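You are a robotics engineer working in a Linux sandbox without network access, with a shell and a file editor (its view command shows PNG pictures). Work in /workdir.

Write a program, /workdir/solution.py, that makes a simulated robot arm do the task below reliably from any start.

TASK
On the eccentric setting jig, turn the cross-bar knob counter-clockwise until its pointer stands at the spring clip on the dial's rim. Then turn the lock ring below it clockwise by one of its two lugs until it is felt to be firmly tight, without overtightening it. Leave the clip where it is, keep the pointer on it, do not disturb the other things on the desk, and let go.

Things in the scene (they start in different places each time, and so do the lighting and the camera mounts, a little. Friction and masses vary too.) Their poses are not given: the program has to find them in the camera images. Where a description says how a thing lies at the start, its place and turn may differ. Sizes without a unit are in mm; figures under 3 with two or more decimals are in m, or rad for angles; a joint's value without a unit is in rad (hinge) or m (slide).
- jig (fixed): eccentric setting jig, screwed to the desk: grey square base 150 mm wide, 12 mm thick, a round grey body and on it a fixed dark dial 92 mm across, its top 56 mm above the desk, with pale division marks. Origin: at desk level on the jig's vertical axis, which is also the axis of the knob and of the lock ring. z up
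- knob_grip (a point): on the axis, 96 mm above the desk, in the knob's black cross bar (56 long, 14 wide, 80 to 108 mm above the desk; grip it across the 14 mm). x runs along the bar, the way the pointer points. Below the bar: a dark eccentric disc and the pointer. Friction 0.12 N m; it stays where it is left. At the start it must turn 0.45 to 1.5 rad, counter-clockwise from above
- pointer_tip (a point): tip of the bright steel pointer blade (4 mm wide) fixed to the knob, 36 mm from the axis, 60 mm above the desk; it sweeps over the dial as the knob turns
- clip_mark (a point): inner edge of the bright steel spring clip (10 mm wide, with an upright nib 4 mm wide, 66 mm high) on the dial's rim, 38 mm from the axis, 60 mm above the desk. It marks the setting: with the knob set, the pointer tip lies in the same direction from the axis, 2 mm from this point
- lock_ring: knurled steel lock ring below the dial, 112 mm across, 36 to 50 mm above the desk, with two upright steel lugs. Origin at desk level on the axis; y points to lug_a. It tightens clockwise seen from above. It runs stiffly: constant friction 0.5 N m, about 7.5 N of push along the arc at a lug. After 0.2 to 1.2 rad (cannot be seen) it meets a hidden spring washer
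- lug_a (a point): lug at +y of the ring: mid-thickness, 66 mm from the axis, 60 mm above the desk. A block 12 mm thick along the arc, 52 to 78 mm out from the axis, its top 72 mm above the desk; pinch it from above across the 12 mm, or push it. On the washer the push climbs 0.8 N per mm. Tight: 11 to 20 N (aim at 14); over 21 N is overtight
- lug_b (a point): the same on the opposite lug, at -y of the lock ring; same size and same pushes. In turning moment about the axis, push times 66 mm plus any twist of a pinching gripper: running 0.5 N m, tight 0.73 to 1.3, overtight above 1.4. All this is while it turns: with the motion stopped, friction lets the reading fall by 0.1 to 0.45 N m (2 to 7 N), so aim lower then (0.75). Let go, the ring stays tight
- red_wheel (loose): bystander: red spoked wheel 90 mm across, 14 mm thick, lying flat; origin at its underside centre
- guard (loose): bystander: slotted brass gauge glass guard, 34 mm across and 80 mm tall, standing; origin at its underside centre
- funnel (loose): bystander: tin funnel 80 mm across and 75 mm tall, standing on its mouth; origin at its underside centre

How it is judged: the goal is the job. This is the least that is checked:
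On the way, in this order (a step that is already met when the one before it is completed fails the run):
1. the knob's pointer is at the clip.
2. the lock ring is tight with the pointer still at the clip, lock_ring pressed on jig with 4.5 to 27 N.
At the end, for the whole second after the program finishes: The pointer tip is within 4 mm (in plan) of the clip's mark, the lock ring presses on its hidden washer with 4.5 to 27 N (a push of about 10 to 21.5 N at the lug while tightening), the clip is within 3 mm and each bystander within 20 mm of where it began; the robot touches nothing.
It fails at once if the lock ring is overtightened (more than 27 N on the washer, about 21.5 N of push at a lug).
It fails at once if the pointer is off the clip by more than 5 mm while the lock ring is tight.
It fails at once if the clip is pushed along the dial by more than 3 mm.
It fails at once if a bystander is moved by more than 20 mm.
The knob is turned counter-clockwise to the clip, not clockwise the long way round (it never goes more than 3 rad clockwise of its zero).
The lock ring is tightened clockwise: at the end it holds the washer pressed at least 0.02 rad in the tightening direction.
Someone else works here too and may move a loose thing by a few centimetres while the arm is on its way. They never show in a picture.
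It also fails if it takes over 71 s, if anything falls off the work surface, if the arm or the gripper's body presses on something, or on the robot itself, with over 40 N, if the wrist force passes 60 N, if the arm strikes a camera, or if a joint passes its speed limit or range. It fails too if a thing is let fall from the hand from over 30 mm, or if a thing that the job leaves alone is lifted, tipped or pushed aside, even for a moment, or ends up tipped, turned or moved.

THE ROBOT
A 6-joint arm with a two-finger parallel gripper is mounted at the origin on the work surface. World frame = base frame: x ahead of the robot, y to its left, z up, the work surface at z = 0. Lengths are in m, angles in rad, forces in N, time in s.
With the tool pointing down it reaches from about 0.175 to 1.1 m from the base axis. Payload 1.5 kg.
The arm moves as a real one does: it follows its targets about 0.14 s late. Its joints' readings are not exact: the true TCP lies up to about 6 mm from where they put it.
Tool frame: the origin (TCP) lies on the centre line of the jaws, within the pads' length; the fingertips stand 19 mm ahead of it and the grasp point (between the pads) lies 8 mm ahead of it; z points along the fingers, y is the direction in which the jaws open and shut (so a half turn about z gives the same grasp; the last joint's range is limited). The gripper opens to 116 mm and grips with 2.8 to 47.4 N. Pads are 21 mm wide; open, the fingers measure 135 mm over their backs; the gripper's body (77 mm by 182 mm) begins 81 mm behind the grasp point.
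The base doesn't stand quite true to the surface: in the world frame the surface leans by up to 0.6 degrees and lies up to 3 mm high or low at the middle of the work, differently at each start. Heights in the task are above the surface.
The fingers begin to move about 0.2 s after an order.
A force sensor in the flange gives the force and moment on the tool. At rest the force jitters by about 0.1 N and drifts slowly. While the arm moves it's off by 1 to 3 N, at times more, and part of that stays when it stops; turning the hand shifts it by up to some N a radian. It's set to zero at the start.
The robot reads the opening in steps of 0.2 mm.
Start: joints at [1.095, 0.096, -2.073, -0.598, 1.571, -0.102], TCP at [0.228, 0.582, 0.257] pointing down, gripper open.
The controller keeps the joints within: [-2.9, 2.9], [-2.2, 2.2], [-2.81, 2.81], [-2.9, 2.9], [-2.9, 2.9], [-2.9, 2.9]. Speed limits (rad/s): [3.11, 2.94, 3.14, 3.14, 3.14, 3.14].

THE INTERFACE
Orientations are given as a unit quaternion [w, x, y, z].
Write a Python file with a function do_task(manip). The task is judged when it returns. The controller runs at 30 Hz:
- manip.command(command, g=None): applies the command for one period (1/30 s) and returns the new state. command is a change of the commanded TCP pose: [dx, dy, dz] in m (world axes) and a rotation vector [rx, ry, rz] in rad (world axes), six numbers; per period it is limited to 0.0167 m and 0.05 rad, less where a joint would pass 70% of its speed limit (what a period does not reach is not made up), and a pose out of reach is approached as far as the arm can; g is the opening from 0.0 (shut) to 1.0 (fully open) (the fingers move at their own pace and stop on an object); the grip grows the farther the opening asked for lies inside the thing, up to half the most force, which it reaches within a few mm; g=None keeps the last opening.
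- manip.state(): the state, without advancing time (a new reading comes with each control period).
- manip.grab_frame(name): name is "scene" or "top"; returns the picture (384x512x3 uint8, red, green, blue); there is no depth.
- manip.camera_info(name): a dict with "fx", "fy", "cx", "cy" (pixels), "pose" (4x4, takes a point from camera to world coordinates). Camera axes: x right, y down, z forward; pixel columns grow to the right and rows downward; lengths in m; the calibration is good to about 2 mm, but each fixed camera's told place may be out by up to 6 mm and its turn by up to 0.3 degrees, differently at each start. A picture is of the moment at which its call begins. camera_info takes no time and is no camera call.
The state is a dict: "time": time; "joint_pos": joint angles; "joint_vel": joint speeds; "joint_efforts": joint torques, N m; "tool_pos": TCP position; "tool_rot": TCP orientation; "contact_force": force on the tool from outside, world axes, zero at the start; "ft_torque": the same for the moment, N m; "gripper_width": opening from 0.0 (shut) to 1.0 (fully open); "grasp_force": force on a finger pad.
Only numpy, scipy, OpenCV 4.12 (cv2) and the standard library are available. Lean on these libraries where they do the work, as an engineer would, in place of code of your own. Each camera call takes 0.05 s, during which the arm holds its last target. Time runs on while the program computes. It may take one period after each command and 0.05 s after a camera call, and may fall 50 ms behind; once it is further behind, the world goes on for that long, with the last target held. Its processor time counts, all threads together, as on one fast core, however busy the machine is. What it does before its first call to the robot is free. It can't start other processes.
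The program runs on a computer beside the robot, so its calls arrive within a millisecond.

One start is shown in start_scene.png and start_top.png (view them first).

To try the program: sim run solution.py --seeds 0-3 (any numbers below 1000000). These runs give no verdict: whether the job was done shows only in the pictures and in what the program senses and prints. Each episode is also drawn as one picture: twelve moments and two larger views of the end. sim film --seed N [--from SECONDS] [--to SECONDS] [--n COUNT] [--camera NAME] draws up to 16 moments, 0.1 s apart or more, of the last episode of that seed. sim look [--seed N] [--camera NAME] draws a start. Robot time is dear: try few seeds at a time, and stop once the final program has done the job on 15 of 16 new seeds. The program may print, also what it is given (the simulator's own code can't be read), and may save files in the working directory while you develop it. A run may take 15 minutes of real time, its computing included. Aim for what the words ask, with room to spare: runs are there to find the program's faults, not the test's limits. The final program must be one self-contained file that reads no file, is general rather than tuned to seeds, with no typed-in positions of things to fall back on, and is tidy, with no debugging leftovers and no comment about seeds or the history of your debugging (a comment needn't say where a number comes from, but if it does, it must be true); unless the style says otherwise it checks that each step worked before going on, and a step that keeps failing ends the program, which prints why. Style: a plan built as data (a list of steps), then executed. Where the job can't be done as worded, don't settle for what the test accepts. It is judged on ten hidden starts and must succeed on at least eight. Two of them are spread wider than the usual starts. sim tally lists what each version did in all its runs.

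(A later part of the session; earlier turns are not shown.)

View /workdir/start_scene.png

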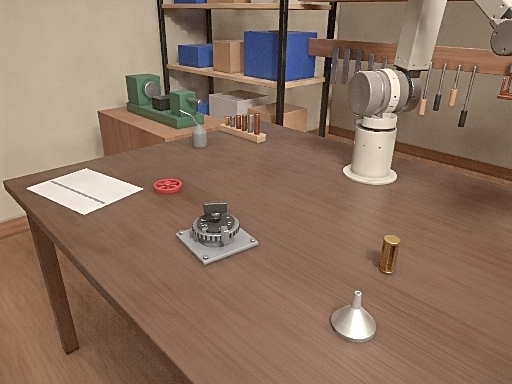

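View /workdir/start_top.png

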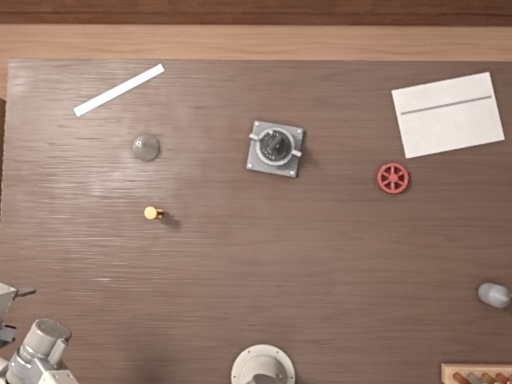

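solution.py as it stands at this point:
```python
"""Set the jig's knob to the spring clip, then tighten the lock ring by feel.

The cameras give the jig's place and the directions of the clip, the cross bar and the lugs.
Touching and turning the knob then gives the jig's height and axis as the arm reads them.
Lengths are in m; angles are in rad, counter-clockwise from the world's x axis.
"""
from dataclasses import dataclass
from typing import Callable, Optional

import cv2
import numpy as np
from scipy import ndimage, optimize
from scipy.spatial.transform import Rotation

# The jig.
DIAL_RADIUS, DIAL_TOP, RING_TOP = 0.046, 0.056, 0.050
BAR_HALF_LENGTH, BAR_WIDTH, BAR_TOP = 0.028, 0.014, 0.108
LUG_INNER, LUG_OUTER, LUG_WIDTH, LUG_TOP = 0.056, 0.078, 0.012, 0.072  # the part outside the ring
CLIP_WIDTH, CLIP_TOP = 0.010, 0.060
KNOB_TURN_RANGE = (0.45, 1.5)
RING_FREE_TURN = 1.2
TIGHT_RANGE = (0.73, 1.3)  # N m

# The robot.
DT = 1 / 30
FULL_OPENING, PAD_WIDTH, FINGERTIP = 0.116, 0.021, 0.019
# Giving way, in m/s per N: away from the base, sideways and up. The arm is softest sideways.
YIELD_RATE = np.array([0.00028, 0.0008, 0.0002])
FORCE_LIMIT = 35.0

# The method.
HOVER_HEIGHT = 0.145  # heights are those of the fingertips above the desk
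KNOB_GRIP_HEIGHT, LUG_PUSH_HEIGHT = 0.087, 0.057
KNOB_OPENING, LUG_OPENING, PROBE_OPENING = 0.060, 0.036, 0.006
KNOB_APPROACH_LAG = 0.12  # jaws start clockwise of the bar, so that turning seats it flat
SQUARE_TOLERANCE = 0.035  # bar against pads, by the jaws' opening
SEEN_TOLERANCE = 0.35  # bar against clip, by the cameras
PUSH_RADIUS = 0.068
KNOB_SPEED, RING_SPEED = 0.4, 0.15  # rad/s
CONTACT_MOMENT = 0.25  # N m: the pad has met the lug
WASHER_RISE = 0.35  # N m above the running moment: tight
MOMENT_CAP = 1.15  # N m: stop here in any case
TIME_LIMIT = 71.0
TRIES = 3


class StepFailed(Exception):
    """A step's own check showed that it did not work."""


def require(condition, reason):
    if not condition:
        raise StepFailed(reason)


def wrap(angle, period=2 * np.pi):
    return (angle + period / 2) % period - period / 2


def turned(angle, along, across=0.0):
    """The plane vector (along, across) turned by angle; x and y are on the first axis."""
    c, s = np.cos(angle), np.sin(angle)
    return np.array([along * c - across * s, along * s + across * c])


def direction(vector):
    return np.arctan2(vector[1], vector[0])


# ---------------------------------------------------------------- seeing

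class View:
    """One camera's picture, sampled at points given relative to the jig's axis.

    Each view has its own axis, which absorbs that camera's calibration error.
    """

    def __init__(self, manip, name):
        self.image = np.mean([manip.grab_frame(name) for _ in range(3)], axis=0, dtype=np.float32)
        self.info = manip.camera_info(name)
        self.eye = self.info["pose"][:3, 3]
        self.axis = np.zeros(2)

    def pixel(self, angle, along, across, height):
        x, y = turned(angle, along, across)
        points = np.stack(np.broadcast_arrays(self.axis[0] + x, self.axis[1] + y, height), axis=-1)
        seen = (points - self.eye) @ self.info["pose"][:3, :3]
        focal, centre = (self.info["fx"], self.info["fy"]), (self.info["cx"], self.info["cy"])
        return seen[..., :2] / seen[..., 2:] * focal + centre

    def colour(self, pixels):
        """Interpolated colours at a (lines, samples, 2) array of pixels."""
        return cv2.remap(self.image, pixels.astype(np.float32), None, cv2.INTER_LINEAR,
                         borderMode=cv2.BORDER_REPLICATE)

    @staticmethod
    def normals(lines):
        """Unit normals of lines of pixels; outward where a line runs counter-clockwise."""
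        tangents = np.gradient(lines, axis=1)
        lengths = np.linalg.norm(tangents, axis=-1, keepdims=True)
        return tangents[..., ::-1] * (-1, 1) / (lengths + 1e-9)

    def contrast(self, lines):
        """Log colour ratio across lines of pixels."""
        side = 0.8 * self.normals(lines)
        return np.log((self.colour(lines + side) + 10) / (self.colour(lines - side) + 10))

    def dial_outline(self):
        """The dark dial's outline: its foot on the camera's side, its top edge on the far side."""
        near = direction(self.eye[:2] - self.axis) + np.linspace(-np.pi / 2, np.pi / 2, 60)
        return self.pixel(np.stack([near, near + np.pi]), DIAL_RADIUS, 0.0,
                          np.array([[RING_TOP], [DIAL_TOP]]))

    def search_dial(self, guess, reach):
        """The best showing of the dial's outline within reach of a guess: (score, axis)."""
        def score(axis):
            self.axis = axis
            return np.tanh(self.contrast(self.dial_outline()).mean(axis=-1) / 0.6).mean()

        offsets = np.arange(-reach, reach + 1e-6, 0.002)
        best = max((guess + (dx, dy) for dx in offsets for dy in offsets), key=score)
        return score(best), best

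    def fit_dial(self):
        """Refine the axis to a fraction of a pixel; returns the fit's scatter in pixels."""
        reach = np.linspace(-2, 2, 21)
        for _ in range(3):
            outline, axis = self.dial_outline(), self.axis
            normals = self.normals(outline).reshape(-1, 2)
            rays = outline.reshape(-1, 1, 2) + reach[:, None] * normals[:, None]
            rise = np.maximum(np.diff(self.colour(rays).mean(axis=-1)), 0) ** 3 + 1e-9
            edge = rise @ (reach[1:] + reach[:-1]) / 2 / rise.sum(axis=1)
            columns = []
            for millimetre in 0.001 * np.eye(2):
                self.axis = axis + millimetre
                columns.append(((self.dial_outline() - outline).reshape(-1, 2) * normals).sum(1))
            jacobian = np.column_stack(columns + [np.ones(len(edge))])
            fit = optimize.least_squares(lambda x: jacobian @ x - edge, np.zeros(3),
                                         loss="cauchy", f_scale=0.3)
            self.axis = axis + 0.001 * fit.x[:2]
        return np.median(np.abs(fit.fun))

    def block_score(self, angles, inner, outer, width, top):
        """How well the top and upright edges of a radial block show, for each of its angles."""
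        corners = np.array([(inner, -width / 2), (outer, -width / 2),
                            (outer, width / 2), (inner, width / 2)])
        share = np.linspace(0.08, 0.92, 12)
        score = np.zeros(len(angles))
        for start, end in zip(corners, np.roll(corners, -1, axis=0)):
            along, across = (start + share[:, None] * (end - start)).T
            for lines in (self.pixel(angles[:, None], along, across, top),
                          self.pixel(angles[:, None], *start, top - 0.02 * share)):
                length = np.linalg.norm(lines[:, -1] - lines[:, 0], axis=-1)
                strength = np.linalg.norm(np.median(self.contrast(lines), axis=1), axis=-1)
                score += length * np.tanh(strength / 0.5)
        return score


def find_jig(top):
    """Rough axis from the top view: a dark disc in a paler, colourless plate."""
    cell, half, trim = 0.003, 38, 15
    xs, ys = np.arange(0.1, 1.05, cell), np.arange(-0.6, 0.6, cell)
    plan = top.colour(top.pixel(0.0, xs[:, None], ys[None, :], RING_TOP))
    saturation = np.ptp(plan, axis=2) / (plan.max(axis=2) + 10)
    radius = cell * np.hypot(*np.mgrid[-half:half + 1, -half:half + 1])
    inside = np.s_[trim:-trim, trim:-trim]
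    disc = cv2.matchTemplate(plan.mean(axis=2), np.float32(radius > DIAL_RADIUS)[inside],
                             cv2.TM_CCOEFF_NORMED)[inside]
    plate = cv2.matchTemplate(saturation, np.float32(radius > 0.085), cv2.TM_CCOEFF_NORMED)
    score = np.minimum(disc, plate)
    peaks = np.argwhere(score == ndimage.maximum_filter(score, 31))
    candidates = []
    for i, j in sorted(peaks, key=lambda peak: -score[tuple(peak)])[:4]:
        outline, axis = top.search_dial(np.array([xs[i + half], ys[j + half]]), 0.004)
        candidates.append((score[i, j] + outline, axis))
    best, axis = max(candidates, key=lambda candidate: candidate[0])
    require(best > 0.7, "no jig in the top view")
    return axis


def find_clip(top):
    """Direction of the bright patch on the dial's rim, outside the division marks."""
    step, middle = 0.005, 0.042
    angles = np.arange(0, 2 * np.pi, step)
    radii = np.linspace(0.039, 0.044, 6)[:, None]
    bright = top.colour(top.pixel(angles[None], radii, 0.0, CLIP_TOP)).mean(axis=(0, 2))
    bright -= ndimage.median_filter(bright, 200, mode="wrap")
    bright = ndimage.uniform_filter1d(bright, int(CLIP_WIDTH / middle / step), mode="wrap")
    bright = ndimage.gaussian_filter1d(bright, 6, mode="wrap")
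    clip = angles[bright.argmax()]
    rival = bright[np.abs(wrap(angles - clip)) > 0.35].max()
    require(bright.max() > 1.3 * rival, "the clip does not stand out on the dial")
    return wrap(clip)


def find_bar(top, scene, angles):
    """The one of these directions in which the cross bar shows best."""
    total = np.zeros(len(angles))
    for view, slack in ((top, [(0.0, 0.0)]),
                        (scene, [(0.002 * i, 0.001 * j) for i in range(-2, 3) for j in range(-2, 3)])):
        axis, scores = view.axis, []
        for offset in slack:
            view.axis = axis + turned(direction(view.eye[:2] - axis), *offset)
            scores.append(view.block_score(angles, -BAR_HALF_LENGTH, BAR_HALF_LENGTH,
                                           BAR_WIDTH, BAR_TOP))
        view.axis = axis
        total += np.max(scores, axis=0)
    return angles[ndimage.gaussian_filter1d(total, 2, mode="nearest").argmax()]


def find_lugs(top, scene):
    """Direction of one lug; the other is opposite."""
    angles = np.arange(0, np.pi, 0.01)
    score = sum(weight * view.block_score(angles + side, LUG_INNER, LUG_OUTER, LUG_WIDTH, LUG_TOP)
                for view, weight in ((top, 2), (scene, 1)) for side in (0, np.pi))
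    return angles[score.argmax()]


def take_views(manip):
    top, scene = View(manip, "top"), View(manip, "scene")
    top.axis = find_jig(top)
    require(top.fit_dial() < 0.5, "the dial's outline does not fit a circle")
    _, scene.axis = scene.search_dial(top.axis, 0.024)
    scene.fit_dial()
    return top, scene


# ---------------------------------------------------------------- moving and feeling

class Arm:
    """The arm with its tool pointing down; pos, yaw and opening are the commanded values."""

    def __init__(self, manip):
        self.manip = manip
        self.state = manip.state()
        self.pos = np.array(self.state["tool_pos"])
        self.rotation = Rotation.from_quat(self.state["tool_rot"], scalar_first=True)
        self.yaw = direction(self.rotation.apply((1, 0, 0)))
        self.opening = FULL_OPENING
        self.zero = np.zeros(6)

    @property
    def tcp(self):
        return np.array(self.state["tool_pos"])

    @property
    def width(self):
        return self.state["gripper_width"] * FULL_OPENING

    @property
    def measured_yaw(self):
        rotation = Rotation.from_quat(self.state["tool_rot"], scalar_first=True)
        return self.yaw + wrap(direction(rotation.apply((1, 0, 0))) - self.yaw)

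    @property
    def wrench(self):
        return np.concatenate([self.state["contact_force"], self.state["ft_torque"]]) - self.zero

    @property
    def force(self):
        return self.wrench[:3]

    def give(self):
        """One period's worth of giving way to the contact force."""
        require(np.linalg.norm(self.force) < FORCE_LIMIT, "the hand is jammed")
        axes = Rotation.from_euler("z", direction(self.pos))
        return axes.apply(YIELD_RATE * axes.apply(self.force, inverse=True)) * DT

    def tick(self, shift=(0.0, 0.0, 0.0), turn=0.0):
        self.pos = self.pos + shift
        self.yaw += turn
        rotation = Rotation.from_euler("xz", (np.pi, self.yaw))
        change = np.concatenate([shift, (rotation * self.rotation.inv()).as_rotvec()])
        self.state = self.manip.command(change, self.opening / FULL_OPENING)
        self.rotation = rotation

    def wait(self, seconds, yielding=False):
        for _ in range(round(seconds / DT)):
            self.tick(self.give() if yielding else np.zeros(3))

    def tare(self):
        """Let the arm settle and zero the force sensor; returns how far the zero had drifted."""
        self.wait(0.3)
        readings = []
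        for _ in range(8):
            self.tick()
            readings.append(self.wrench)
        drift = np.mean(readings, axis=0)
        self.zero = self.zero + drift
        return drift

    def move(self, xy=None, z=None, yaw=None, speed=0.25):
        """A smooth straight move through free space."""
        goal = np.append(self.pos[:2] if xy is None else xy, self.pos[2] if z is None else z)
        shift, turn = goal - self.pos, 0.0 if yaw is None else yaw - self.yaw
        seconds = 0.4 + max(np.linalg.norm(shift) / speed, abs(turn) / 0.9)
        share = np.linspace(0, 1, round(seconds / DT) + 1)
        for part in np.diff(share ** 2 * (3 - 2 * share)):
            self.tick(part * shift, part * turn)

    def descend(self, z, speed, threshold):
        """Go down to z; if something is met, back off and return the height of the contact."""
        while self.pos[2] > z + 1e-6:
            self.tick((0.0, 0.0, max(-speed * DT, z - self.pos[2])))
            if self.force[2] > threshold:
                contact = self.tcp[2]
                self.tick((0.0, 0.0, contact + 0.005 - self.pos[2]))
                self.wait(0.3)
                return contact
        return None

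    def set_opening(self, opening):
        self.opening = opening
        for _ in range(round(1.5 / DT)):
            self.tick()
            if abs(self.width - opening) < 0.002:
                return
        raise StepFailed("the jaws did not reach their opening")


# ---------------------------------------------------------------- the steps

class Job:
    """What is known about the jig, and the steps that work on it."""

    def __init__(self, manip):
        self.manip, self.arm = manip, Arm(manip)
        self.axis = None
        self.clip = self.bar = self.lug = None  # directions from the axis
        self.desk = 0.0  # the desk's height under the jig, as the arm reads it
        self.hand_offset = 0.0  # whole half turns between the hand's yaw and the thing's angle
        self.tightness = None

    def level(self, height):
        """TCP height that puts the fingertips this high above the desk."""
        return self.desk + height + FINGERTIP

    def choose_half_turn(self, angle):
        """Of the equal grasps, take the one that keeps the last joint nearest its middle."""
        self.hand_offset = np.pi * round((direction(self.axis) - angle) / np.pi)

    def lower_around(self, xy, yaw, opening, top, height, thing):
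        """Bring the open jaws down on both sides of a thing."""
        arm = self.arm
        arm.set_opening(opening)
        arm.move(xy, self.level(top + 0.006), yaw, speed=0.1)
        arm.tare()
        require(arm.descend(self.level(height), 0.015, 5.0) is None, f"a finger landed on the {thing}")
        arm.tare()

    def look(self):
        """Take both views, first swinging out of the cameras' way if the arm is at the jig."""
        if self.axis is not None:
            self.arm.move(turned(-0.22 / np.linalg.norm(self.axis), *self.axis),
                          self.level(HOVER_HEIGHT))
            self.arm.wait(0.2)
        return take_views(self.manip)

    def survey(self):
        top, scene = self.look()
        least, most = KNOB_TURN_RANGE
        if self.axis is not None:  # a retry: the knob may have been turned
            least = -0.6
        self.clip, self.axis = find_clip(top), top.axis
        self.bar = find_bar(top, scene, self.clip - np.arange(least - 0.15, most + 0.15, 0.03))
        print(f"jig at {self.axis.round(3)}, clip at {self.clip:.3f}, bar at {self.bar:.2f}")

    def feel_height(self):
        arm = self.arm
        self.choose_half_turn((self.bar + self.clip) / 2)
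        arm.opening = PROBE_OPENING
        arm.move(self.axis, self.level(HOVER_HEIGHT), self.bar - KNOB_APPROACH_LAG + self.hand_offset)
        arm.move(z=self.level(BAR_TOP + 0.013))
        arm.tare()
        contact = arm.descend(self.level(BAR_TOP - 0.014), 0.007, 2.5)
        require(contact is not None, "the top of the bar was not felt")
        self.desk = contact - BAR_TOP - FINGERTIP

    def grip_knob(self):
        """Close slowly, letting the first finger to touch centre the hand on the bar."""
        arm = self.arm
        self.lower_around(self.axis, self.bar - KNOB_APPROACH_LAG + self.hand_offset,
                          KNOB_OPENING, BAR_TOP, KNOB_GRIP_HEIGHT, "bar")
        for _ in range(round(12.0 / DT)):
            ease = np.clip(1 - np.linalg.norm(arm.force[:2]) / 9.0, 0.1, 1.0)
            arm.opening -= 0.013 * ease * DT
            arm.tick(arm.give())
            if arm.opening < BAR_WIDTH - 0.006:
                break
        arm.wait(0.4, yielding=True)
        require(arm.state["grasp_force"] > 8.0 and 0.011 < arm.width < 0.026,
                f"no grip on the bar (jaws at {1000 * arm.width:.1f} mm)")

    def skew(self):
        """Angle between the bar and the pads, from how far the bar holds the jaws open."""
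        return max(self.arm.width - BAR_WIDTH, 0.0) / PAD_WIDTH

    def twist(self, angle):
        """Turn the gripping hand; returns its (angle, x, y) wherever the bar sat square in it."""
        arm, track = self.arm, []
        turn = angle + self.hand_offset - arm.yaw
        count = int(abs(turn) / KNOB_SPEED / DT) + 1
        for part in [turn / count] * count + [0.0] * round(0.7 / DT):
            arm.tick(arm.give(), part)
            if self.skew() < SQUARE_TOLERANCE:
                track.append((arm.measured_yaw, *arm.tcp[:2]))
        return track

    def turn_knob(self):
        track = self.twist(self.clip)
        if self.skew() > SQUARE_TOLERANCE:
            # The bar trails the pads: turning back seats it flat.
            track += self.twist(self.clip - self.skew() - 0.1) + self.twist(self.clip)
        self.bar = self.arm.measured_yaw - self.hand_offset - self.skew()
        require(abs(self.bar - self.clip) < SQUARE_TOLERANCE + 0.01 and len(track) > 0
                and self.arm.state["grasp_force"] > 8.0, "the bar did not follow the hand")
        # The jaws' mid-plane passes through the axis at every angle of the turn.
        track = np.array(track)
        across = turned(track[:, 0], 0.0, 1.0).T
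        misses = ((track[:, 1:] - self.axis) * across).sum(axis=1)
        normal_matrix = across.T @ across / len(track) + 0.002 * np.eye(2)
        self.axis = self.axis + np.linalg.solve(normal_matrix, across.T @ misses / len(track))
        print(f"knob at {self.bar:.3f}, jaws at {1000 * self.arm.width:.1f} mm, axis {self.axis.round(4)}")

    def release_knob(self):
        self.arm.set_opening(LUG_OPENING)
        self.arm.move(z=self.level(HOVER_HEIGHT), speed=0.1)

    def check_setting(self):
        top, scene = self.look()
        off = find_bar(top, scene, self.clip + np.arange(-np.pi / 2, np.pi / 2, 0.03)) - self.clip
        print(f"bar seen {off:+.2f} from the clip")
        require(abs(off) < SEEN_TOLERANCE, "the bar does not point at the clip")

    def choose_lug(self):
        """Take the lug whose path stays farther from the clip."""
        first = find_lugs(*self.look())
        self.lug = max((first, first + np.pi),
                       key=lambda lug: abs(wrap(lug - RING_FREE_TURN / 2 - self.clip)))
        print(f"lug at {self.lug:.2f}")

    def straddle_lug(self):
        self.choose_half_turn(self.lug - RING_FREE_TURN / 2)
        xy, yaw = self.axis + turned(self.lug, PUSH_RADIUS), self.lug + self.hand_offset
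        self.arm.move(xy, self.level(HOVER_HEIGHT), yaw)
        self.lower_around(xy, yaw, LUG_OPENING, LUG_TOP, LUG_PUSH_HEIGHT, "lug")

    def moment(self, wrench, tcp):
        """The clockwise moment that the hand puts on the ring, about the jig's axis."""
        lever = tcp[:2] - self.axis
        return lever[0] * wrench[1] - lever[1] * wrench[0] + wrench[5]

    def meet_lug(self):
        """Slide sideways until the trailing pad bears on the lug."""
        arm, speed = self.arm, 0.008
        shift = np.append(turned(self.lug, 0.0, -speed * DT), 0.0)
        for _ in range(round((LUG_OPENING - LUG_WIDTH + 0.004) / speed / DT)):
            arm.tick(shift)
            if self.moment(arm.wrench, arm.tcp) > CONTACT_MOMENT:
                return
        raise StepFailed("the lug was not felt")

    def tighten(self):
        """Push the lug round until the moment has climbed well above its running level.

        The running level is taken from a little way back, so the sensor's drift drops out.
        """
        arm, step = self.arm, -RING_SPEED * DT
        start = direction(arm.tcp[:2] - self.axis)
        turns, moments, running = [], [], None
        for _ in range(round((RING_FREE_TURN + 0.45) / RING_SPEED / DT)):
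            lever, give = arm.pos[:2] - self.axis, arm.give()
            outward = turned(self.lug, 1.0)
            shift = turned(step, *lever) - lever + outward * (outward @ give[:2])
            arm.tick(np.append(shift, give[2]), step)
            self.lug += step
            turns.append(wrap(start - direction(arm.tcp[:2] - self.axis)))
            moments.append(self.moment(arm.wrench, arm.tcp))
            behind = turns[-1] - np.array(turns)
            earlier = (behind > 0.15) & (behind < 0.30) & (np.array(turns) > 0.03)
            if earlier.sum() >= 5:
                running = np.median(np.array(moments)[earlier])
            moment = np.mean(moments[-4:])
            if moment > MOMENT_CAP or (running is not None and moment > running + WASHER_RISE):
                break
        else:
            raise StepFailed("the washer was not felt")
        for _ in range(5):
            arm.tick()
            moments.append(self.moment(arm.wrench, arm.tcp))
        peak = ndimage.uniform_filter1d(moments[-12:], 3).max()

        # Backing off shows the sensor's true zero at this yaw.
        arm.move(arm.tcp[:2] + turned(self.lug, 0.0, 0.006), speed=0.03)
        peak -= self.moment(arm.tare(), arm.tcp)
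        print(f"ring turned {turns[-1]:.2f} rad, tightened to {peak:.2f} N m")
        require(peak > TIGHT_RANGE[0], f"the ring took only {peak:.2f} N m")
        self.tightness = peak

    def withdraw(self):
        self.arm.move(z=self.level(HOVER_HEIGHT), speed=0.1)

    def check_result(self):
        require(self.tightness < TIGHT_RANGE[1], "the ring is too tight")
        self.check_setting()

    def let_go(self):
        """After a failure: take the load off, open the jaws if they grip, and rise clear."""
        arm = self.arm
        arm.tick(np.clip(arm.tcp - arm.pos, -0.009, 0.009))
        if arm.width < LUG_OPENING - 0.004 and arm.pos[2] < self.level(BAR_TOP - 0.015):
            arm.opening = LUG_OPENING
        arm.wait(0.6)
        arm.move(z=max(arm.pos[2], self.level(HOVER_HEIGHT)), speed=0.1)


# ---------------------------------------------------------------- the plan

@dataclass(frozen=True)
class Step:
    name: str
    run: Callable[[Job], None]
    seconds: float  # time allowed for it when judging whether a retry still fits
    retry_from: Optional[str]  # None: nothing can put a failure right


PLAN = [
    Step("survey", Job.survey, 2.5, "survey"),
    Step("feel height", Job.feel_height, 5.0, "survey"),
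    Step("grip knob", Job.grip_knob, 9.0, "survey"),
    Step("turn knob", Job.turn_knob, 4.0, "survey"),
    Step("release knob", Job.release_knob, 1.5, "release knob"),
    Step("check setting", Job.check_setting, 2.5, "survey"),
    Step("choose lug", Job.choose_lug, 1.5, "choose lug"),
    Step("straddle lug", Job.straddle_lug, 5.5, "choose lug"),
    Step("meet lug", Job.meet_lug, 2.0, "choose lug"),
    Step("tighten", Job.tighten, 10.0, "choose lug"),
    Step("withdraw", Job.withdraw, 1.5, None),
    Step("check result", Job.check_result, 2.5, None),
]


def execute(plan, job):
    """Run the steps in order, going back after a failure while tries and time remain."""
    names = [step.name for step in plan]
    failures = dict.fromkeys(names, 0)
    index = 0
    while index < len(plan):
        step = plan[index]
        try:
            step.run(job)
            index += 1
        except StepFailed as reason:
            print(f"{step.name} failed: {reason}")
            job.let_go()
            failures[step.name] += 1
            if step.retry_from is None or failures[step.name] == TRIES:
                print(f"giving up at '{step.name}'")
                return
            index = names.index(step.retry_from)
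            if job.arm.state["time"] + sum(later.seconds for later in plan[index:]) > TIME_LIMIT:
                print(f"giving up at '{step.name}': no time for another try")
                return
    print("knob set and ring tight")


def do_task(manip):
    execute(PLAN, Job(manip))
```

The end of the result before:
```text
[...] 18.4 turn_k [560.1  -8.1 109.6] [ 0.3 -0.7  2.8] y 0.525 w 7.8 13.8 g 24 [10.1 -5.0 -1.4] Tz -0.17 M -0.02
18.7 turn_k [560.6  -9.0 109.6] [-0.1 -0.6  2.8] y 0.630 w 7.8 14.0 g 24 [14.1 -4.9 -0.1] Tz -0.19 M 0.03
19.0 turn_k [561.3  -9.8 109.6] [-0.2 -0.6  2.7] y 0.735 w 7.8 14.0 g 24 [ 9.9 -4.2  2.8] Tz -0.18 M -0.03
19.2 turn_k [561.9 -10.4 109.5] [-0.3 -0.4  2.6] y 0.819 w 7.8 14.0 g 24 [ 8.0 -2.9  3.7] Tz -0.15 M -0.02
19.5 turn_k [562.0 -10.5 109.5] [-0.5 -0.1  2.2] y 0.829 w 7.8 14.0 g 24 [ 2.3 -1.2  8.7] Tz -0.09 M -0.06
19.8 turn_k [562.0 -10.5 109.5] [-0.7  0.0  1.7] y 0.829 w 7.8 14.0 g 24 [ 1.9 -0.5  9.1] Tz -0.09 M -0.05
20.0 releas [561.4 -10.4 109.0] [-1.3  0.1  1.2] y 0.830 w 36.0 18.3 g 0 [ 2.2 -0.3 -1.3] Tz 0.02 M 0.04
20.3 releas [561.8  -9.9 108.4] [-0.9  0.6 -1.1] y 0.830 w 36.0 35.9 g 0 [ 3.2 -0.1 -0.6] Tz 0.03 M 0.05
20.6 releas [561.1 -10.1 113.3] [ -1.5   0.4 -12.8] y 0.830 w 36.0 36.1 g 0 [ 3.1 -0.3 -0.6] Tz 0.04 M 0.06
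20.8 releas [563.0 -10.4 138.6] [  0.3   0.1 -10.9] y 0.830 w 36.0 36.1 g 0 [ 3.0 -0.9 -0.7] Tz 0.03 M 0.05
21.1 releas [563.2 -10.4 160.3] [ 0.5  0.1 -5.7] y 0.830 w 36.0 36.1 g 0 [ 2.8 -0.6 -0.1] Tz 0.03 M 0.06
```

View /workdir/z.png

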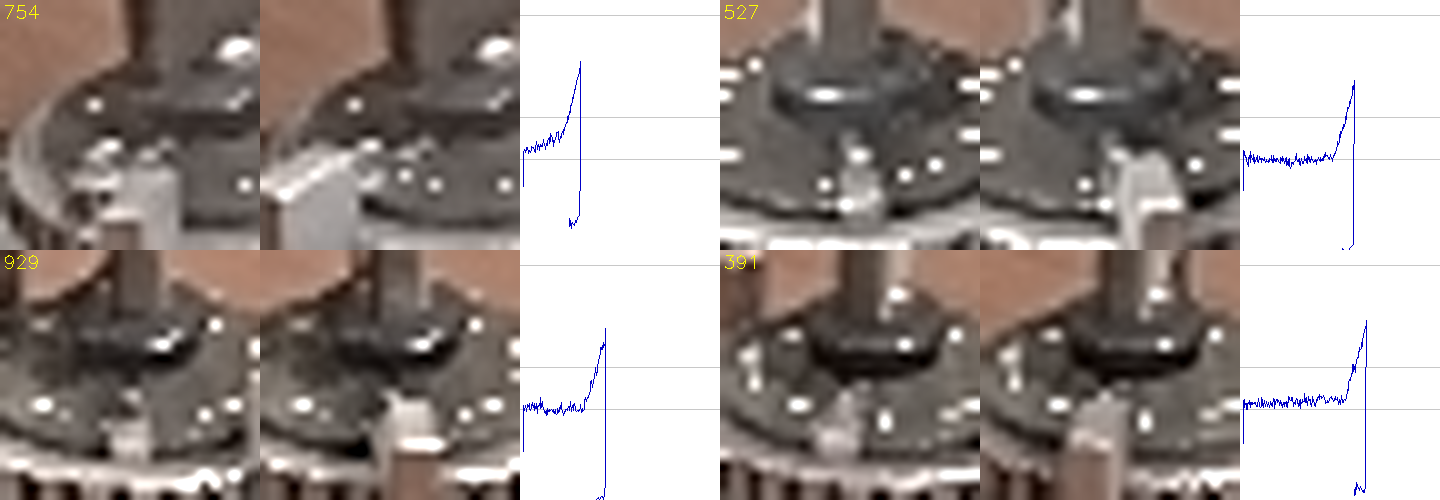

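```bash
cd /workdir; python3 - <<'E'
s=open('solution.py').read()
def rep(a,b):
    global s
    assert s.count(a)==1,a
    s=s.replace(a,b)
rep("WASHER_RISE = 0.35","WASHER_RISE = 0.38")
rep("MOMENT_CAP = 1.15  # N m: stop here in any case","MOMENT_CAP, MOMENT_DRIFT = 1.1, 0.3  # stop here in any case (N m), plus sensor drift (N m/rad)")
rep("""            if moment > MOMENT_CAP or (running is not None and moment > running + WASHER_RISE):
""","""            if np.mean(moments[-4:]) > min(running + WASHER_RISE, MOMENT_CAP + MOMENT_DRIFT * turns[-1]):
""")
rep("            moment = np.mean(moments[-4:])\n","")
rep("= [], [], None","= [], [], np.inf")
a=s.index("    def twist(");b=s.index("    def turn_knob")
s=s[:a]+'''    def twist(self, angle):
        """Turn the gripping hand, more slowly under load, then rest.

        Returns the hand's (yaw, x, y) wherever the bar sat square in it.
        """
        arm, track, rest = self.arm, [], 0.7
        while rest > 0:
            remaining = angle + self.hand_offset - arm.yaw
            most = KNOB_SPEED * DT * np.clip(1.5 - np.linalg.norm(arm.force) / 14.0, 0.35, 1.0)
            arm.tick(arm.give(), np.clip(remaining, -most, most))
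            if abs(remaining) < most:
                rest -= DT
            if self.skew() < SQUARE_TOLERANCE:
                track.append((arm.measured_yaw, *arm.tcp[:2]))
        return track

'''+s[b:]
rep("        if arm.width < LUG_OPENING - 0.004 and arm.pos[2] < self.level(BAR_TOP - 0.015):\n            arm.opening = LUG_OPENING\n",
"        if arm.opening != PROBE_OPENING:\n            arm.opening = max(arm.opening, LUG_OPENING)\n")
open('solution.py','w').write(s)
E
cat > dev/fault.py <<'E'

_survey,_tighten=Job.survey,Job.tighten
def bad_survey(j):
    first=j.axis is None
    _survey(j)
    if first: j.bar+=0.4; j.axis=j.axis+(0.006,-0.006)
n=[0]
def bad_tighten(j):
    global WASHER_RISE
    WASHER_RISE=0.09 if n[0]==0 else 0.38;n[0]+=1
    _tighten(j)
PLAN=[Step(p.name,{'survey':bad_survey,'tighten':bad_tighten}.get(p.name,p.run),p.seconds,p.retry_from) for p in PLAN]
E
cat > dev/fault2.py <<'E'

_turn=Job.turn_knob;n=[0]
def bad_turn(j):
    c=j.clip
    if n[0]==0:j.clip-=.5
    n[0]+=1;_turn(j);j.clip=c
def repush(j):
    j.meet_lug();arm=j.arm;o=[]
    for i in range(90):
        arm.tick(np.append(turned(j.lug,0.,-.004*DT),0));m=j.moment(arm.wrench,arm.tcp);o.append((direction(arm.tcp[:2]-j.axis),m))
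        if m>1.1:break
    print(np.round(o[::3],3).tolist());arm.move(arm.tcp[:2]+turned(j.lug,0.,.006),speed=.03)
PLAN=[Step(p.name,{'turn knob':bad_turn}.get(p.name,p.run),p.seconds,p.retry_from) for p in PLAN]
PLAN.insert(-2,Step('repush',repush,0,None))
E
cat solution.py dev/fault.py dev/tail.py > dev/f1.py; cat solution.py dev/fault2.py dev/tail.py > dev/f2.py; sim run dev/f1.py --seeds 2; sim run dev/f2.py --seeds 0
```

```text
seed 2: ran (53.68 s, 0.84 s of it while the program computed)
  peaks (forces smoothed over 0.04 s; joint_speed as a share of its limit): {'wrist_N': 28.48, 'joint_speed': 0.22}
  printed:
    jig at [0.476 0.052], clip at 0.690, bar at -0.57
    knob at 0.689, jaws at 14.0 mm, axis [0.4723 0.0497]
    bar seen -0.04 from the clip
    lug at 4.46
    ring turned 0.50 rad, tightened to 0.65 N m
    tighten failed: the ring took only 0.65 N m
    lug at 3.97
    ring turned 0.20 rad, tightened to 1.20 N m
    bar seen -0.04 from the clip
    knob set and ring tight
    key 929 desk 0.0032
seed 2 drawn, picture: /workdir/pics/film_23_2.png
1 run
seed 0: ran (68.0 s, 1.03 s of it while the program computed)
  peaks (forces smoothed over 0.04 s; joint_speed as a share of its limit): {'wrist_N': 20.87, 'joint_speed': 0.23}
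  printed:
    jig at [ 0.621 -0.072], clip at 0.090, bar at -1.14
    knob at -0.410, jaws at 13.8 mm, axis [ 0.6189 -0.0749]
    bar seen -0.49 from the clip
    check setting failed: the bar does not point at the clip
    jig at [ 0.621 -0.072], clip at 0.090, bar at -0.57
    knob at 0.088, jaws at 13.8 mm, axis [ 0.619 -0.075]
    bar seen +0.05 from the clip
    lug at 3.70
    ring turned 0.43 rad, tightened to 0.91 N m
    [[3.077, 0.552], [3.076, 0.722], [3.076, 0.851], [3.075, 0.949], [3.073, 0.961], [3.07, 0.965], [3.067, 0.959], [3.064, 0.98], [3.061, 0.98], [3.056, 0.994], [3.053, 1.008], [3.05, 1.009], [3.046, 1.018], [3.044, 1.009], [3.041, 1.025], [3.039, 1.028], [3.035, 1.036], [3.032, 1.043], [3.027, 1.071]]
    bar seen +0.05 from the clip
    knob set and ring tight
    key 754 desk 0.0066
seed 0 drawn, picture: /workdir/pics/film_24_0.png
1 run
```

```bash
cd /workdir; python3 - <<'E'
s=open('solution.py').read()
def rep(a,b):
    global s
    assert s.count(a)==1,a
    s=s.replace(a,b)
rep("""            if np.mean(moments[-4:]) > min(running + WASHER_RISE, MOMENT_CAP + MOMENT_DRIFT * turns[-1]):
""","""            target = min(running + WASHER_RISE, MOMENT_CAP + MOMENT_DRIFT * turns[-1])
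            if np.mean(moments[-4:]) > target:
""")
rep("""    for view, slack in ((top, [(0.0, 0.0)]),
                        (scene, [(0.002 * i, 0.001 * j) for i in range(-2, 3) for j in range(-2, 3)])):
""","""    # The slanting view places the axis less well, so its neighbourhood is tried too.
    nearby = [(0.002 * i, 0.001 * j) for i in range(-2, 3) for j in range(-2, 3)]
    for view, slack in ((top, [(0.0, 0.0)]), (scene, nearby)):
""")
rep("""        arm.move(self.axis, self.level(HOVER_HEIGHT), self.bar - KNOB_APPROACH_LAG + self.hand_offset)
""","""        yaw = self.bar - KNOB_APPROACH_LAG + self.hand_offset
        arm.move(self.axis, self.level(HOVER_HEIGHT), yaw)
""")
rep("""        require(arm.descend(self.level(height), 0.015, 5.0) is None, f"a finger landed on the {thing}")
""","""        contact = arm.descend(self.level(height), speed=0.015, threshold=5.0)
        require(contact is None, f"a finger landed on the {thing}")
""")
rep("0.014), 0.007, 2.5)","0.014), speed=0.007, threshold=2.5)")
rep("""        print(f"knob at {self.bar:.3f}, jaws at {1000 * self.arm.width:.1f} mm, axis {self.axis.round(4)}")
""","""        print(f"knob turned to {self.bar:.3f}, axis felt at {self.axis.round(3)}")
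""")
rep("""        # The jaws' mid-plane passes through the axis at every angle of the turn.
        track = np.array(track)
        across = turned(track[:, 0], 0.0, 1.0).T
        misses = ((track[:, 1:] - self.axis) * across).sum(axis=1)
        normal_matrix = across.T @ across / len(track) + 0.002 * np.eye(2)
        self.axis = self.axis + np.linalg.solve(normal_matrix, across.T @ misses / len(track))
""","""        self.axis = axis_from_turn(np.array(track), self.axis)
""")
rep("""# ---------------------------------------------------------------- the steps
""",'''def axis_from_turn(track, guess):
    """The point that lies in the jaws' mid-plane at every (yaw, x, y) of a turn.

    What a short turn leaves open is held weakly to the guess.
    """
    across = turned(track[:, 0], 0.0, 1.0).T
    misses = ((track[:, 1:] - guess) * across).sum(axis=1)
    weights = across.T @ across + 0.002 * len(track) * np.eye(2)
    return guess + np.linalg.solve(weights, across.T @ misses)


# ---------------------------------------------------------------- the steps
''')
open('solution.py','w').write(s)
E
sed -n '/^class Job/,$p' solution.py; sim run solution.py --seeds 100-105
```

```text
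class Job:
    """What is known about the jig, and the steps that work on it."""

    def __init__(self, manip):
        self.manip, self.arm = manip, Arm(manip)
        self.axis = None
        self.clip = self.bar = self.lug = None  # directions from the axis
        self.desk = 0.0  # the desk's height under the jig, as the arm reads it
        self.hand_offset = 0.0  # whole half turns between the hand's yaw and the thing's angle
        self.tightness = None

    def level(self, height):
        """TCP height that puts the fingertips this high above the desk."""
        return self.desk + height + FINGERTIP

    def choose_half_turn(self, angle):
        """Of the equal grasps, take the one that keeps the last joint nearest its middle."""
        self.hand_offset = np.pi * round((direction(self.axis) - angle) / np.pi)

    def lower_around(self, xy, yaw, opening, top, height, thing):
        """Bring the open jaws down on both sides of a thing."""
        arm = self.arm
        arm.set_opening(opening)
        arm.move(xy, self.level(top + 0.006), yaw, speed=0.1)
        arm.tare()
        contact = arm.descend(self.level(height), speed=0.015, threshold=5.0)
        require(contact is None, f"a finger landed on the {thing}")
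        arm.tare()

    def look(self):
        """Take both views, first swinging out of the cameras' way if the arm is at the jig."""
        if self.axis is not None:
            self.arm.move(turned(-0.22 / np.linalg.norm(self.axis), *self.axis),
                          self.level(HOVER_HEIGHT))
            self.arm.wait(0.2)
        return take_views(self.manip)

    def survey(self):
        top, scene = self.look()
        least, most = KNOB_TURN_RANGE
        if self.axis is not None:  # a retry: the knob may have been turned
            least = -0.6
        self.clip, self.axis = find_clip(top), top.axis
        self.bar = find_bar(top, scene, self.clip - np.arange(least - 0.15, most + 0.15, 0.03))
        print(f"jig at {self.axis.round(3)}, clip at {self.clip:.3f}, bar at {self.bar:.2f}")

    def feel_height(self):
        arm = self.arm
        self.choose_half_turn((self.bar + self.clip) / 2)
        arm.opening = PROBE_OPENING
        yaw = self.bar - KNOB_APPROACH_LAG + self.hand_offset
        arm.move(self.axis, self.level(HOVER_HEIGHT), yaw)
        arm.move(z=self.level(BAR_TOP + 0.013))
        arm.tare()
        contact = arm.descend(self.level(BAR_TOP - 0.014), speed=0.007, threshold=2.5)
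        require(contact is not None, "the top of the bar was not felt")
        self.desk = contact - BAR_TOP - FINGERTIP

    def grip_knob(self):
        """Close slowly, letting the first finger to touch centre the hand on the bar."""
        arm = self.arm
        self.lower_around(self.axis, self.bar - KNOB_APPROACH_LAG + self.hand_offset,
                          KNOB_OPENING, BAR_TOP, KNOB_GRIP_HEIGHT, "bar")
        for _ in range(round(12.0 / DT)):
            ease = np.clip(1 - np.linalg.norm(arm.force[:2]) / 9.0, 0.1, 1.0)
            arm.opening -= 0.013 * ease * DT
            arm.tick(arm.give())
            if arm.opening < BAR_WIDTH - 0.006:
                break
        arm.wait(0.4, yielding=True)
        require(arm.state["grasp_force"] > 8.0 and 0.011 < arm.width < 0.026,
                f"no grip on the bar (jaws at {1000 * arm.width:.1f} mm)")

    def skew(self):
        """Angle between the bar and the pads, from how far the bar holds the jaws open."""
        return max(self.arm.width - BAR_WIDTH, 0.0) / PAD_WIDTH

    def twist(self, angle):
        """Turn the gripping hand, more slowly under load, then rest.

        Returns the hand's (yaw, x, y) wherever the bar sat square in it.
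        """
        arm, track, rest = self.arm, [], 0.7
        while rest > 0:
            remaining = angle + self.hand_offset - arm.yaw
            most = KNOB_SPEED * DT * np.clip(1.5 - np.linalg.norm(arm.force) / 14.0, 0.35, 1.0)
            arm.tick(arm.give(), np.clip(remaining, -most, most))
            if abs(remaining) < most:
                rest -= DT
            if self.skew() < SQUARE_TOLERANCE:
                track.append((arm.measured_yaw, *arm.tcp[:2]))
        return track

    def turn_knob(self):
        track = self.twist(self.clip)
        if self.skew() > SQUARE_TOLERANCE:
            # The bar trails the pads: turning back seats it flat.
            track += self.twist(self.clip - self.skew() - 0.1) + self.twist(self.clip)
        self.bar = self.arm.measured_yaw - self.hand_offset - self.skew()
        require(abs(self.bar - self.clip) < SQUARE_TOLERANCE + 0.01 and len(track) > 0
                and self.arm.state["grasp_force"] > 8.0, "the bar did not follow the hand")
        self.axis = axis_from_turn(np.array(track), self.axis)
        print(f"knob turned to {self.bar:.3f}, axis felt at {self.axis.round(3)}")

    def release_knob(self):
        self.arm.set_opening(LUG_OPENING)
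        self.arm.move(z=self.level(HOVER_HEIGHT), speed=0.1)

    def check_setting(self):
        top, scene = self.look()
        off = find_bar(top, scene, self.clip + np.arange(-np.pi / 2, np.pi / 2, 0.03)) - self.clip
        print(f"bar seen {off:+.2f} from the clip")
        require(abs(off) < SEEN_TOLERANCE, "the bar does not point at the clip")

    def choose_lug(self):
        """Take the lug whose path stays farther from the clip."""
        first = find_lugs(*self.look())
        self.lug = max((first, first + np.pi),
                       key=lambda lug: abs(wrap(lug - RING_FREE_TURN / 2 - self.clip)))
        print(f"lug at {self.lug:.2f}")

    def straddle_lug(self):
        self.choose_half_turn(self.lug - RING_FREE_TURN / 2)
        xy, yaw = self.axis + turned(self.lug, PUSH_RADIUS), self.lug + self.hand_offset
        self.arm.move(xy, self.level(HOVER_HEIGHT), yaw)
        self.lower_around(xy, yaw, LUG_OPENING, LUG_TOP, LUG_PUSH_HEIGHT, "lug")

    def moment(self, wrench, tcp):
        """The clockwise moment that the hand puts on the ring, about the jig's axis."""
        lever = tcp[:2] - self.axis
        return lever[0] * wrench[1] - lever[1] * wrench[0] + wrench[5]

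    def meet_lug(self):
        """Slide sideways until the trailing pad bears on the lug."""
        arm, speed = self.arm, 0.008
        shift = np.append(turned(self.lug, 0.0, -speed * DT), 0.0)
        for _ in range(round((LUG_OPENING - LUG_WIDTH + 0.004) / speed / DT)):
            arm.tick(shift)
            if self.moment(arm.wrench, arm.tcp) > CONTACT_MOMENT:
                return
        raise StepFailed("the lug was not felt")

    def tighten(self):
        """Push the lug round until the moment has climbed well above its running level.

        The running level is taken from a little way back, so the sensor's drift drops out.
        """
        arm, step = self.arm, -RING_SPEED * DT
        start = direction(arm.tcp[:2] - self.axis)
        turns, moments, running = [], [], np.inf
        for _ in range(round((RING_FREE_TURN + 0.45) / RING_SPEED / DT)):
            lever, give = arm.pos[:2] - self.axis, arm.give()
            outward = turned(self.lug, 1.0)
            shift = turned(step, *lever) - lever + outward * (outward @ give[:2])
            arm.tick(np.append(shift, give[2]), step)
            self.lug += step
            turns.append(wrap(start - direction(arm.tcp[:2] - self.axis)))
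            moments.append(self.moment(arm.wrench, arm.tcp))
            behind = turns[-1] - np.array(turns)
            earlier = (behind > 0.15) & (behind < 0.30) & (np.array(turns) > 0.03)
            if earlier.sum() >= 5:
                running = np.median(np.array(moments)[earlier])
            target = min(running + WASHER_RISE, MOMENT_CAP + MOMENT_DRIFT * turns[-1])
            if np.mean(moments[-4:]) > target:
                break
        else:
            raise StepFailed("the washer was not felt")
        for _ in range(5):
            arm.tick()
            moments.append(self.moment(arm.wrench, arm.tcp))
        peak = ndimage.uniform_filter1d(moments[-12:], 3).max()

        # Backing off shows the sensor's true zero at this yaw.
        arm.move(arm.tcp[:2] + turned(self.lug, 0.0, 0.006), speed=0.03)
        peak -= self.moment(arm.tare(), arm.tcp)
        print(f"ring turned {turns[-1]:.2f} rad, tightened to {peak:.2f} N m")
        require(peak > TIGHT_RANGE[0], f"the ring took only {peak:.2f} N m")
        self.tightness = peak

    def withdraw(self):
        self.arm.move(z=self.level(HOVER_HEIGHT), speed=0.1)

    def check_result(self):
        require(self.tightness < TIGHT_RANGE[1], "the ring is too tight")
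        self.check_setting()

    def let_go(self):
        """After a failure: take the load off, open the jaws if they grip, and rise clear."""
        arm = self.arm
        arm.tick(np.clip(arm.tcp - arm.pos, -0.009, 0.009))
        if arm.opening != PROBE_OPENING:
            arm.opening = max(arm.opening, LUG_OPENING)
        arm.wait(0.6)
        arm.move(z=max(arm.pos[2], self.level(HOVER_HEIGHT)), speed=0.1)


# ---------------------------------------------------------------- the plan

@dataclass(frozen=True)
class Step:
    name: str
    run: Callable[[Job], None]
    seconds: float  # time allowed for it when judging whether a retry still fits
    retry_from: Optional[str]  # None: nothing can put a failure right


PLAN = [
    Step("survey", Job.survey, 2.5, "survey"),
    Step("feel height", Job.feel_height, 5.0, "survey"),
    Step("grip knob", Job.grip_knob, 9.0, "survey"),
    Step("turn knob", Job.turn_knob, 4.0, "survey"),
    Step("release knob", Job.release_knob, 1.5, "release knob"),
    Step("check setting", Job.check_setting, 2.5, "survey"),
    Step("choose lug", Job.choose_lug, 1.5, "choose lug"),
    Step("straddle lug", Job.straddle_lug, 5.5, "choose lug"),
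    Step("meet lug", Job.meet_lug, 2.0, "choose lug"),
    Step("tighten", Job.tighten, 10.0, "choose lug"),
    Step("withdraw", Job.withdraw, 1.5, None),
    Step("check result", Job.check_result, 2.5, None),
]


def execute(plan, job):
    """Run the steps in order, going back after a failure while tries and time remain."""
    names = [step.name for step in plan]
    failures = dict.fromkeys(names, 0)
    index = 0
    while index < len(plan):
        step = plan[index]
        try:
            step.run(job)
            index += 1
        except StepFailed as reason:
            print(f"{step.name} failed: {reason}")
            job.let_go()
            failures[step.name] += 1
            if step.retry_from is None or failures[step.name] == TRIES:
                print(f"giving up at '{step.name}'")
                return
            index = names.index(step.retry_from)
            if job.arm.state["time"] + sum(later.seconds for later in plan[index:]) > TIME_LIMIT:
                print(f"giving up at '{step.name}': no time for another try")
                return
    print("knob set and ring tight")


def do_task(manip):
    execute(PLAN, Job(manip))
seed 100: ran (43.29 s, 0.86 s of it while the program computed)
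  peaks (forces smoothed over 0.04 s; joint_speed as a share of its limit): {'wrist_N': 17.45, 'joint_speed': 0.22}
  printed:
    jig at [ 0.615 -0.089], clip at -0.243, bar at -0.96
    knob turned to -0.245, axis felt at [ 0.62  -0.083]
    bar seen -0.04 from the clip
    lug at 3.68
    ring turned 0.61 rad, tightened to 1.00 N m
    bar seen -0.01 from the clip
    knob set and ring tight
seed 101: ran (43.48 s, 0.82 s of it while the program computed)
  peaks (forces smoothed over 0.04 s; joint_speed as a share of its limit): {'wrist_N': 18.81, 'joint_speed': 0.22}
  printed:
    jig at [ 0.534 -0.012], clip at 1.060, bar at 0.49
    knob turned to 1.062, axis felt at [ 0.536 -0.013]
    bar seen +0.05 from the clip
    lug at 4.97
    ring turned 0.92 rad, tightened to 0.95 N m
    bar seen +0.05 from the clip
    knob set and ring tight
seed 102: ran (42.46 s, 0.72 s of it while the program computed)
  peaks (forces smoothed over 0.04 s; joint_speed as a share of its limit): {'wrist_N': 17.13, 'joint_speed': 0.22}
  printed:
    jig at [0.547 0.135], clip at 0.975, bar at 0.40
    knob turned to 0.969, axis felt at [0.545 0.131]
    bar seen -0.01 from the clip
    lug at 5.08
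    ring turned 0.86 rad, tightened to 0.98 N m
    bar seen -0.01 from the clip
    knob set and ring tight
seed 103: ran (45.93 s, 0.79 s of it while the program computed)
  peaks (forces smoothed over 0.04 s; joint_speed as a share of its limit): {'wrist_N': 18.4, 'joint_speed': 0.23}
  printed:
    jig at [ 0.573 -0.086], clip at 0.775, bar at -0.19
    knob turned to 0.776, axis felt at [ 0.576 -0.098]
    bar seen -0.01 from the clip
    lug at 4.67
    ring turned 1.03 rad, tightened to 0.95 N m
    bar seen +0.05 from the clip
    knob set and ring tight
seed 104: ran (43.48 s, 0.62 s of it while the program computed)
  peaks (forces smoothed over 0.04 s; joint_speed as a share of its limit): {'wrist_N': 23.51, 'joint_speed': 0.2}
  printed:
    jig at [0.533 0.087], clip at 0.545, bar at -0.51
    knob turned to 0.548, axis felt at [0.542 0.085]
    bar seen +0.05 from the clip
    lug at 4.36
    ring turned 1.00 rad, tightened to 1.01 N m
    bar seen +0.05 from the clip
    knob set and ring tight
seed 105: ran (44.32 s, 0.58 s of it while the program computed)
  peaks (forces smoothed over 0.04 s; joint_speed as a share of its limit): {'wrist_N': 17.22, 'joint_speed': 0.2}
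  printed:
    jig at [0.622 0.133], clip at 0.660, bar at -0.30
    knob turned to 0.651, axis felt at [0.617 0.125]
    bar seen -0.01 from the clip
    lug at 4.61
    ring turned 1.02 rad, tightened to 0.92 N m
    bar seen -0.01 from the clip
    knob set and ring tight
seed 100 drawn, picture: /workdir/pics/film_30_100.png
seed 101 drawn, picture: /workdir/pics/film_30_101.png
seed 102 drawn, picture: /workdir/pics/film_30_102.png
seed 103 drawn, picture: /workdir/pics/film_30_103.png
seed 104 drawn, picture: /workdir/pics/film_30_104.png
seed 105 drawn, picture: /workdir/pics/film_30_105.png
6 run
```

```bash
cd /workdir; sim run solution.py --seeds 106-115 | grep -v drawn; sim tally; sim film --seed 106 --from 22 --to 28 --n 4 --camera scene
```

```text
seed 106: ran (40.56 s, 0.72 s of it while the program computed)
  peaks (forces smoothed over 0.04 s; joint_speed as a share of its limit): {'wrist_N': 14.33, 'joint_speed': 0.22}
  printed:
    jig at [0.572 0.019], clip at 0.410, bar at -0.58
    knob turned to 0.415, axis felt at [0.575 0.022]
    bar seen +0.02 from the clip
    lug at 4.46
    ring turned 0.53 rad, tightened to 0.94 N m
    bar seen -0.01 from the clip
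    knob set and ring tight
seed 107: ran (62.97 s, 0.87 s of it while the program computed)
  peaks (forces smoothed over 0.04 s; joint_speed as a share of its limit): {'wrist_N': 34.17, 'joint_speed': 0.23}
  printed:
    jig at [ 0.484 -0.023], clip at 0.780, bar at -0.57
    turn knob failed: the hand is jammed
    jig at [ 0.484 -0.023], clip at 0.800, bar at 0.77
    knob turned to 0.803, axis felt at [ 0.484 -0.019]
    bar seen -0.01 from the clip
    lug at 4.57
    ring turned 0.77 rad, tightened to 1.03 N m
    bar seen -0.01 from the clip
    knob set and ring tight
seed 108: ran (44.47 s, 0.7 s of it while the program computed)
  peaks (forces smoothed over 0.04 s; joint_speed as a share of its limit): {'wrist_N': 22.96, 'joint_speed': 0.2}
  printed:
    jig at [ 0.665 -0.013], clip at 0.470, bar at -0.61
    knob turned to 0.467, axis felt at [ 0.667 -0.011]
    bar seen -0.01 from the clip
    lug at 4.27
    ring turned 0.90 rad, tightened to 0.94 N m
    bar seen -0.01 from the clip
    knob set and ring tight
seed 109: ran (43.63 s, 0.7 s of it while the program computed)
  peaks (forces smoothed over 0.04 s; joint_speed as a share of its limit): {'wrist_N': 16.94, 'joint_speed': 0.21}
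  printed:
    jig at [0.486 0.06 ], clip at 0.680, bar at -0.49
    knob turned to 0.682, axis felt at [0.491 0.069]
    bar seen -0.01 from the clip
    lug at 4.25
    ring turned 0.77 rad, tightened to 0.99 N m
    bar seen -0.01 from the clip
    knob set and ring tight
seed 110: ran (43.81 s, 0.71 s of it while the program computed)
  peaks (forces smoothed over 0.04 s; joint_speed as a share of its limit): {'wrist_N': 30.69, 'joint_speed': 0.24}
  printed:
    jig at [ 0.515 -0.106], clip at 0.740, bar at -0.58
    knob turned to 0.743, axis felt at [ 0.529 -0.107]
    bar seen +0.05 from the clip
    lug at 4.63
    ring turned 0.69 rad, tightened to 0.97 N m
    bar seen +0.08 from the clip
    knob set and ring tight
seed 111: ran (45.21 s, 0.57 s of it while the program computed)
  peaks (forces smoothed over 0.04 s; joint_speed as a share of its limit): {'wrist_N': 25.17, 'joint_speed': 0.22}
  printed:
    jig at [ 0.625 -0.151], clip at 0.840, bar at -0.09
    knob turned to 0.841, axis felt at [ 0.628 -0.145]
    bar seen -0.01 from the clip
    lug at 4.89
    ring turned 1.04 rad, tightened to 0.94 N m
    bar seen -0.01 from the clip
    knob set and ring tight
seed 112: ran (47.81 s, 0.68 s of it while the program computed)
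  peaks (forces smoothed over 0.04 s; joint_speed as a share of its limit): {'wrist_N': 30.7, 'joint_speed': 0.19}
  printed:
    jig at [0.571 0.09 ], clip at 0.295, bar at -1.00
    knob turned to 0.296, axis felt at [0.573 0.084]
    bar seen -0.01 from the clip
    lug at 4.14
    ring turned 1.22 rad, tightened to 0.97 N m
    bar seen +0.02 from the clip
    knob set and ring tight
seed 113: ran (44.75 s, 0.58 s of it while the program computed)
  peaks (forces smoothed over 0.04 s; joint_speed as a share of its limit): {'wrist_N': 15.6, 'joint_speed': 0.23}
  printed:
    jig at [ 0.585 -0.15 ], clip at 1.000, bar at -0.20
    knob turned to 0.996, axis felt at [ 0.582 -0.154]
    bar seen -0.04 from the clip
    lug at 4.82
    ring turned 0.94 rad, tightened to 0.99 N m
    bar seen -0.04 from the clip
    knob set and ring tight
seed 114: ran (41.23 s, 0.66 s of it while the program computed)
  peaks (forces smoothed over 0.04 s; joint_speed as a share of its limit): {'wrist_N': 14.02, 'joint_speed': 0.23}
  printed:
    jig at [ 0.627 -0.116], clip at 0.365, bar at -0.45
    knob turned to 0.367, axis felt at [ 0.634 -0.11 ]
    bar seen -0.07 from the clip
    lug at 4.49
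    ring turned 0.59 rad, tightened to 0.94 N m
    bar seen -0.04 from the clip
    knob set and ring tight
seed 115: ran (42.35 s, 0.62 s of it while the program computed)
  peaks (forces smoothed over 0.04 s; joint_speed as a share of its limit): {'wrist_N': 21.39, 'joint_speed': 0.22}
  printed:
    jig at [0.516 0.027], clip at 0.720, bar at -0.45
    knob turned to 0.722, axis felt at [0.519 0.025]
    bar seen -0.01 from the clip
    lug at 4.72
    ring turned 0.74 rad, tightened to 0.99 N m
    bar seen -0.01 from the clip
    knob set and ring tight
10 run
version 1, dev/grab.py: 2 runs, on seeds 0-1; peak wrist force 0 N, highest fall 0 mm, largest shift of a thing to be left alone 0 mm
version 2, dev/grab.py: 14 runs, on seeds 2-15; peak wrist force 0 N, highest fall 0 mm, largest shift of a thing to be left alone 0 mm
version 3, dev/exp1.py: 1 runs, on seeds 5; peak wrist force 55 N, highest fall 0 mm, largest shift of a thing to be left alone 0 mm
version 4, dev/logged.py: 1 runs, on seeds 5; peak wrist force 23 N, highest fall 0 mm, largest shift of a thing to be left alone 0 mm
version 5, dev/logged.py: 4 runs, on seeds 0-3; peak wrist force 22 N, highest fall 0 mm, largest shift of a thing to be left alone 0 mm
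version 6, dev/f1.py: 1 runs, on seeds 2; peak wrist force 28 N, highest fall 0 mm, largest shift of a thing to be left alone 0 mm
version 7, dev/f2.py: 1 runs, on seeds 0; peak wrist force 21 N, highest fall 0 mm, largest shift of a thing to be left alone 0 mm
version 8, solution.py as it stands: 16 runs, on seeds 100-115; peak wrist force 34 N, highest fall 0 mm, largest shift of a thing to be left alone 0 mm
picture: /workdir/pics/part_0_106.png
```

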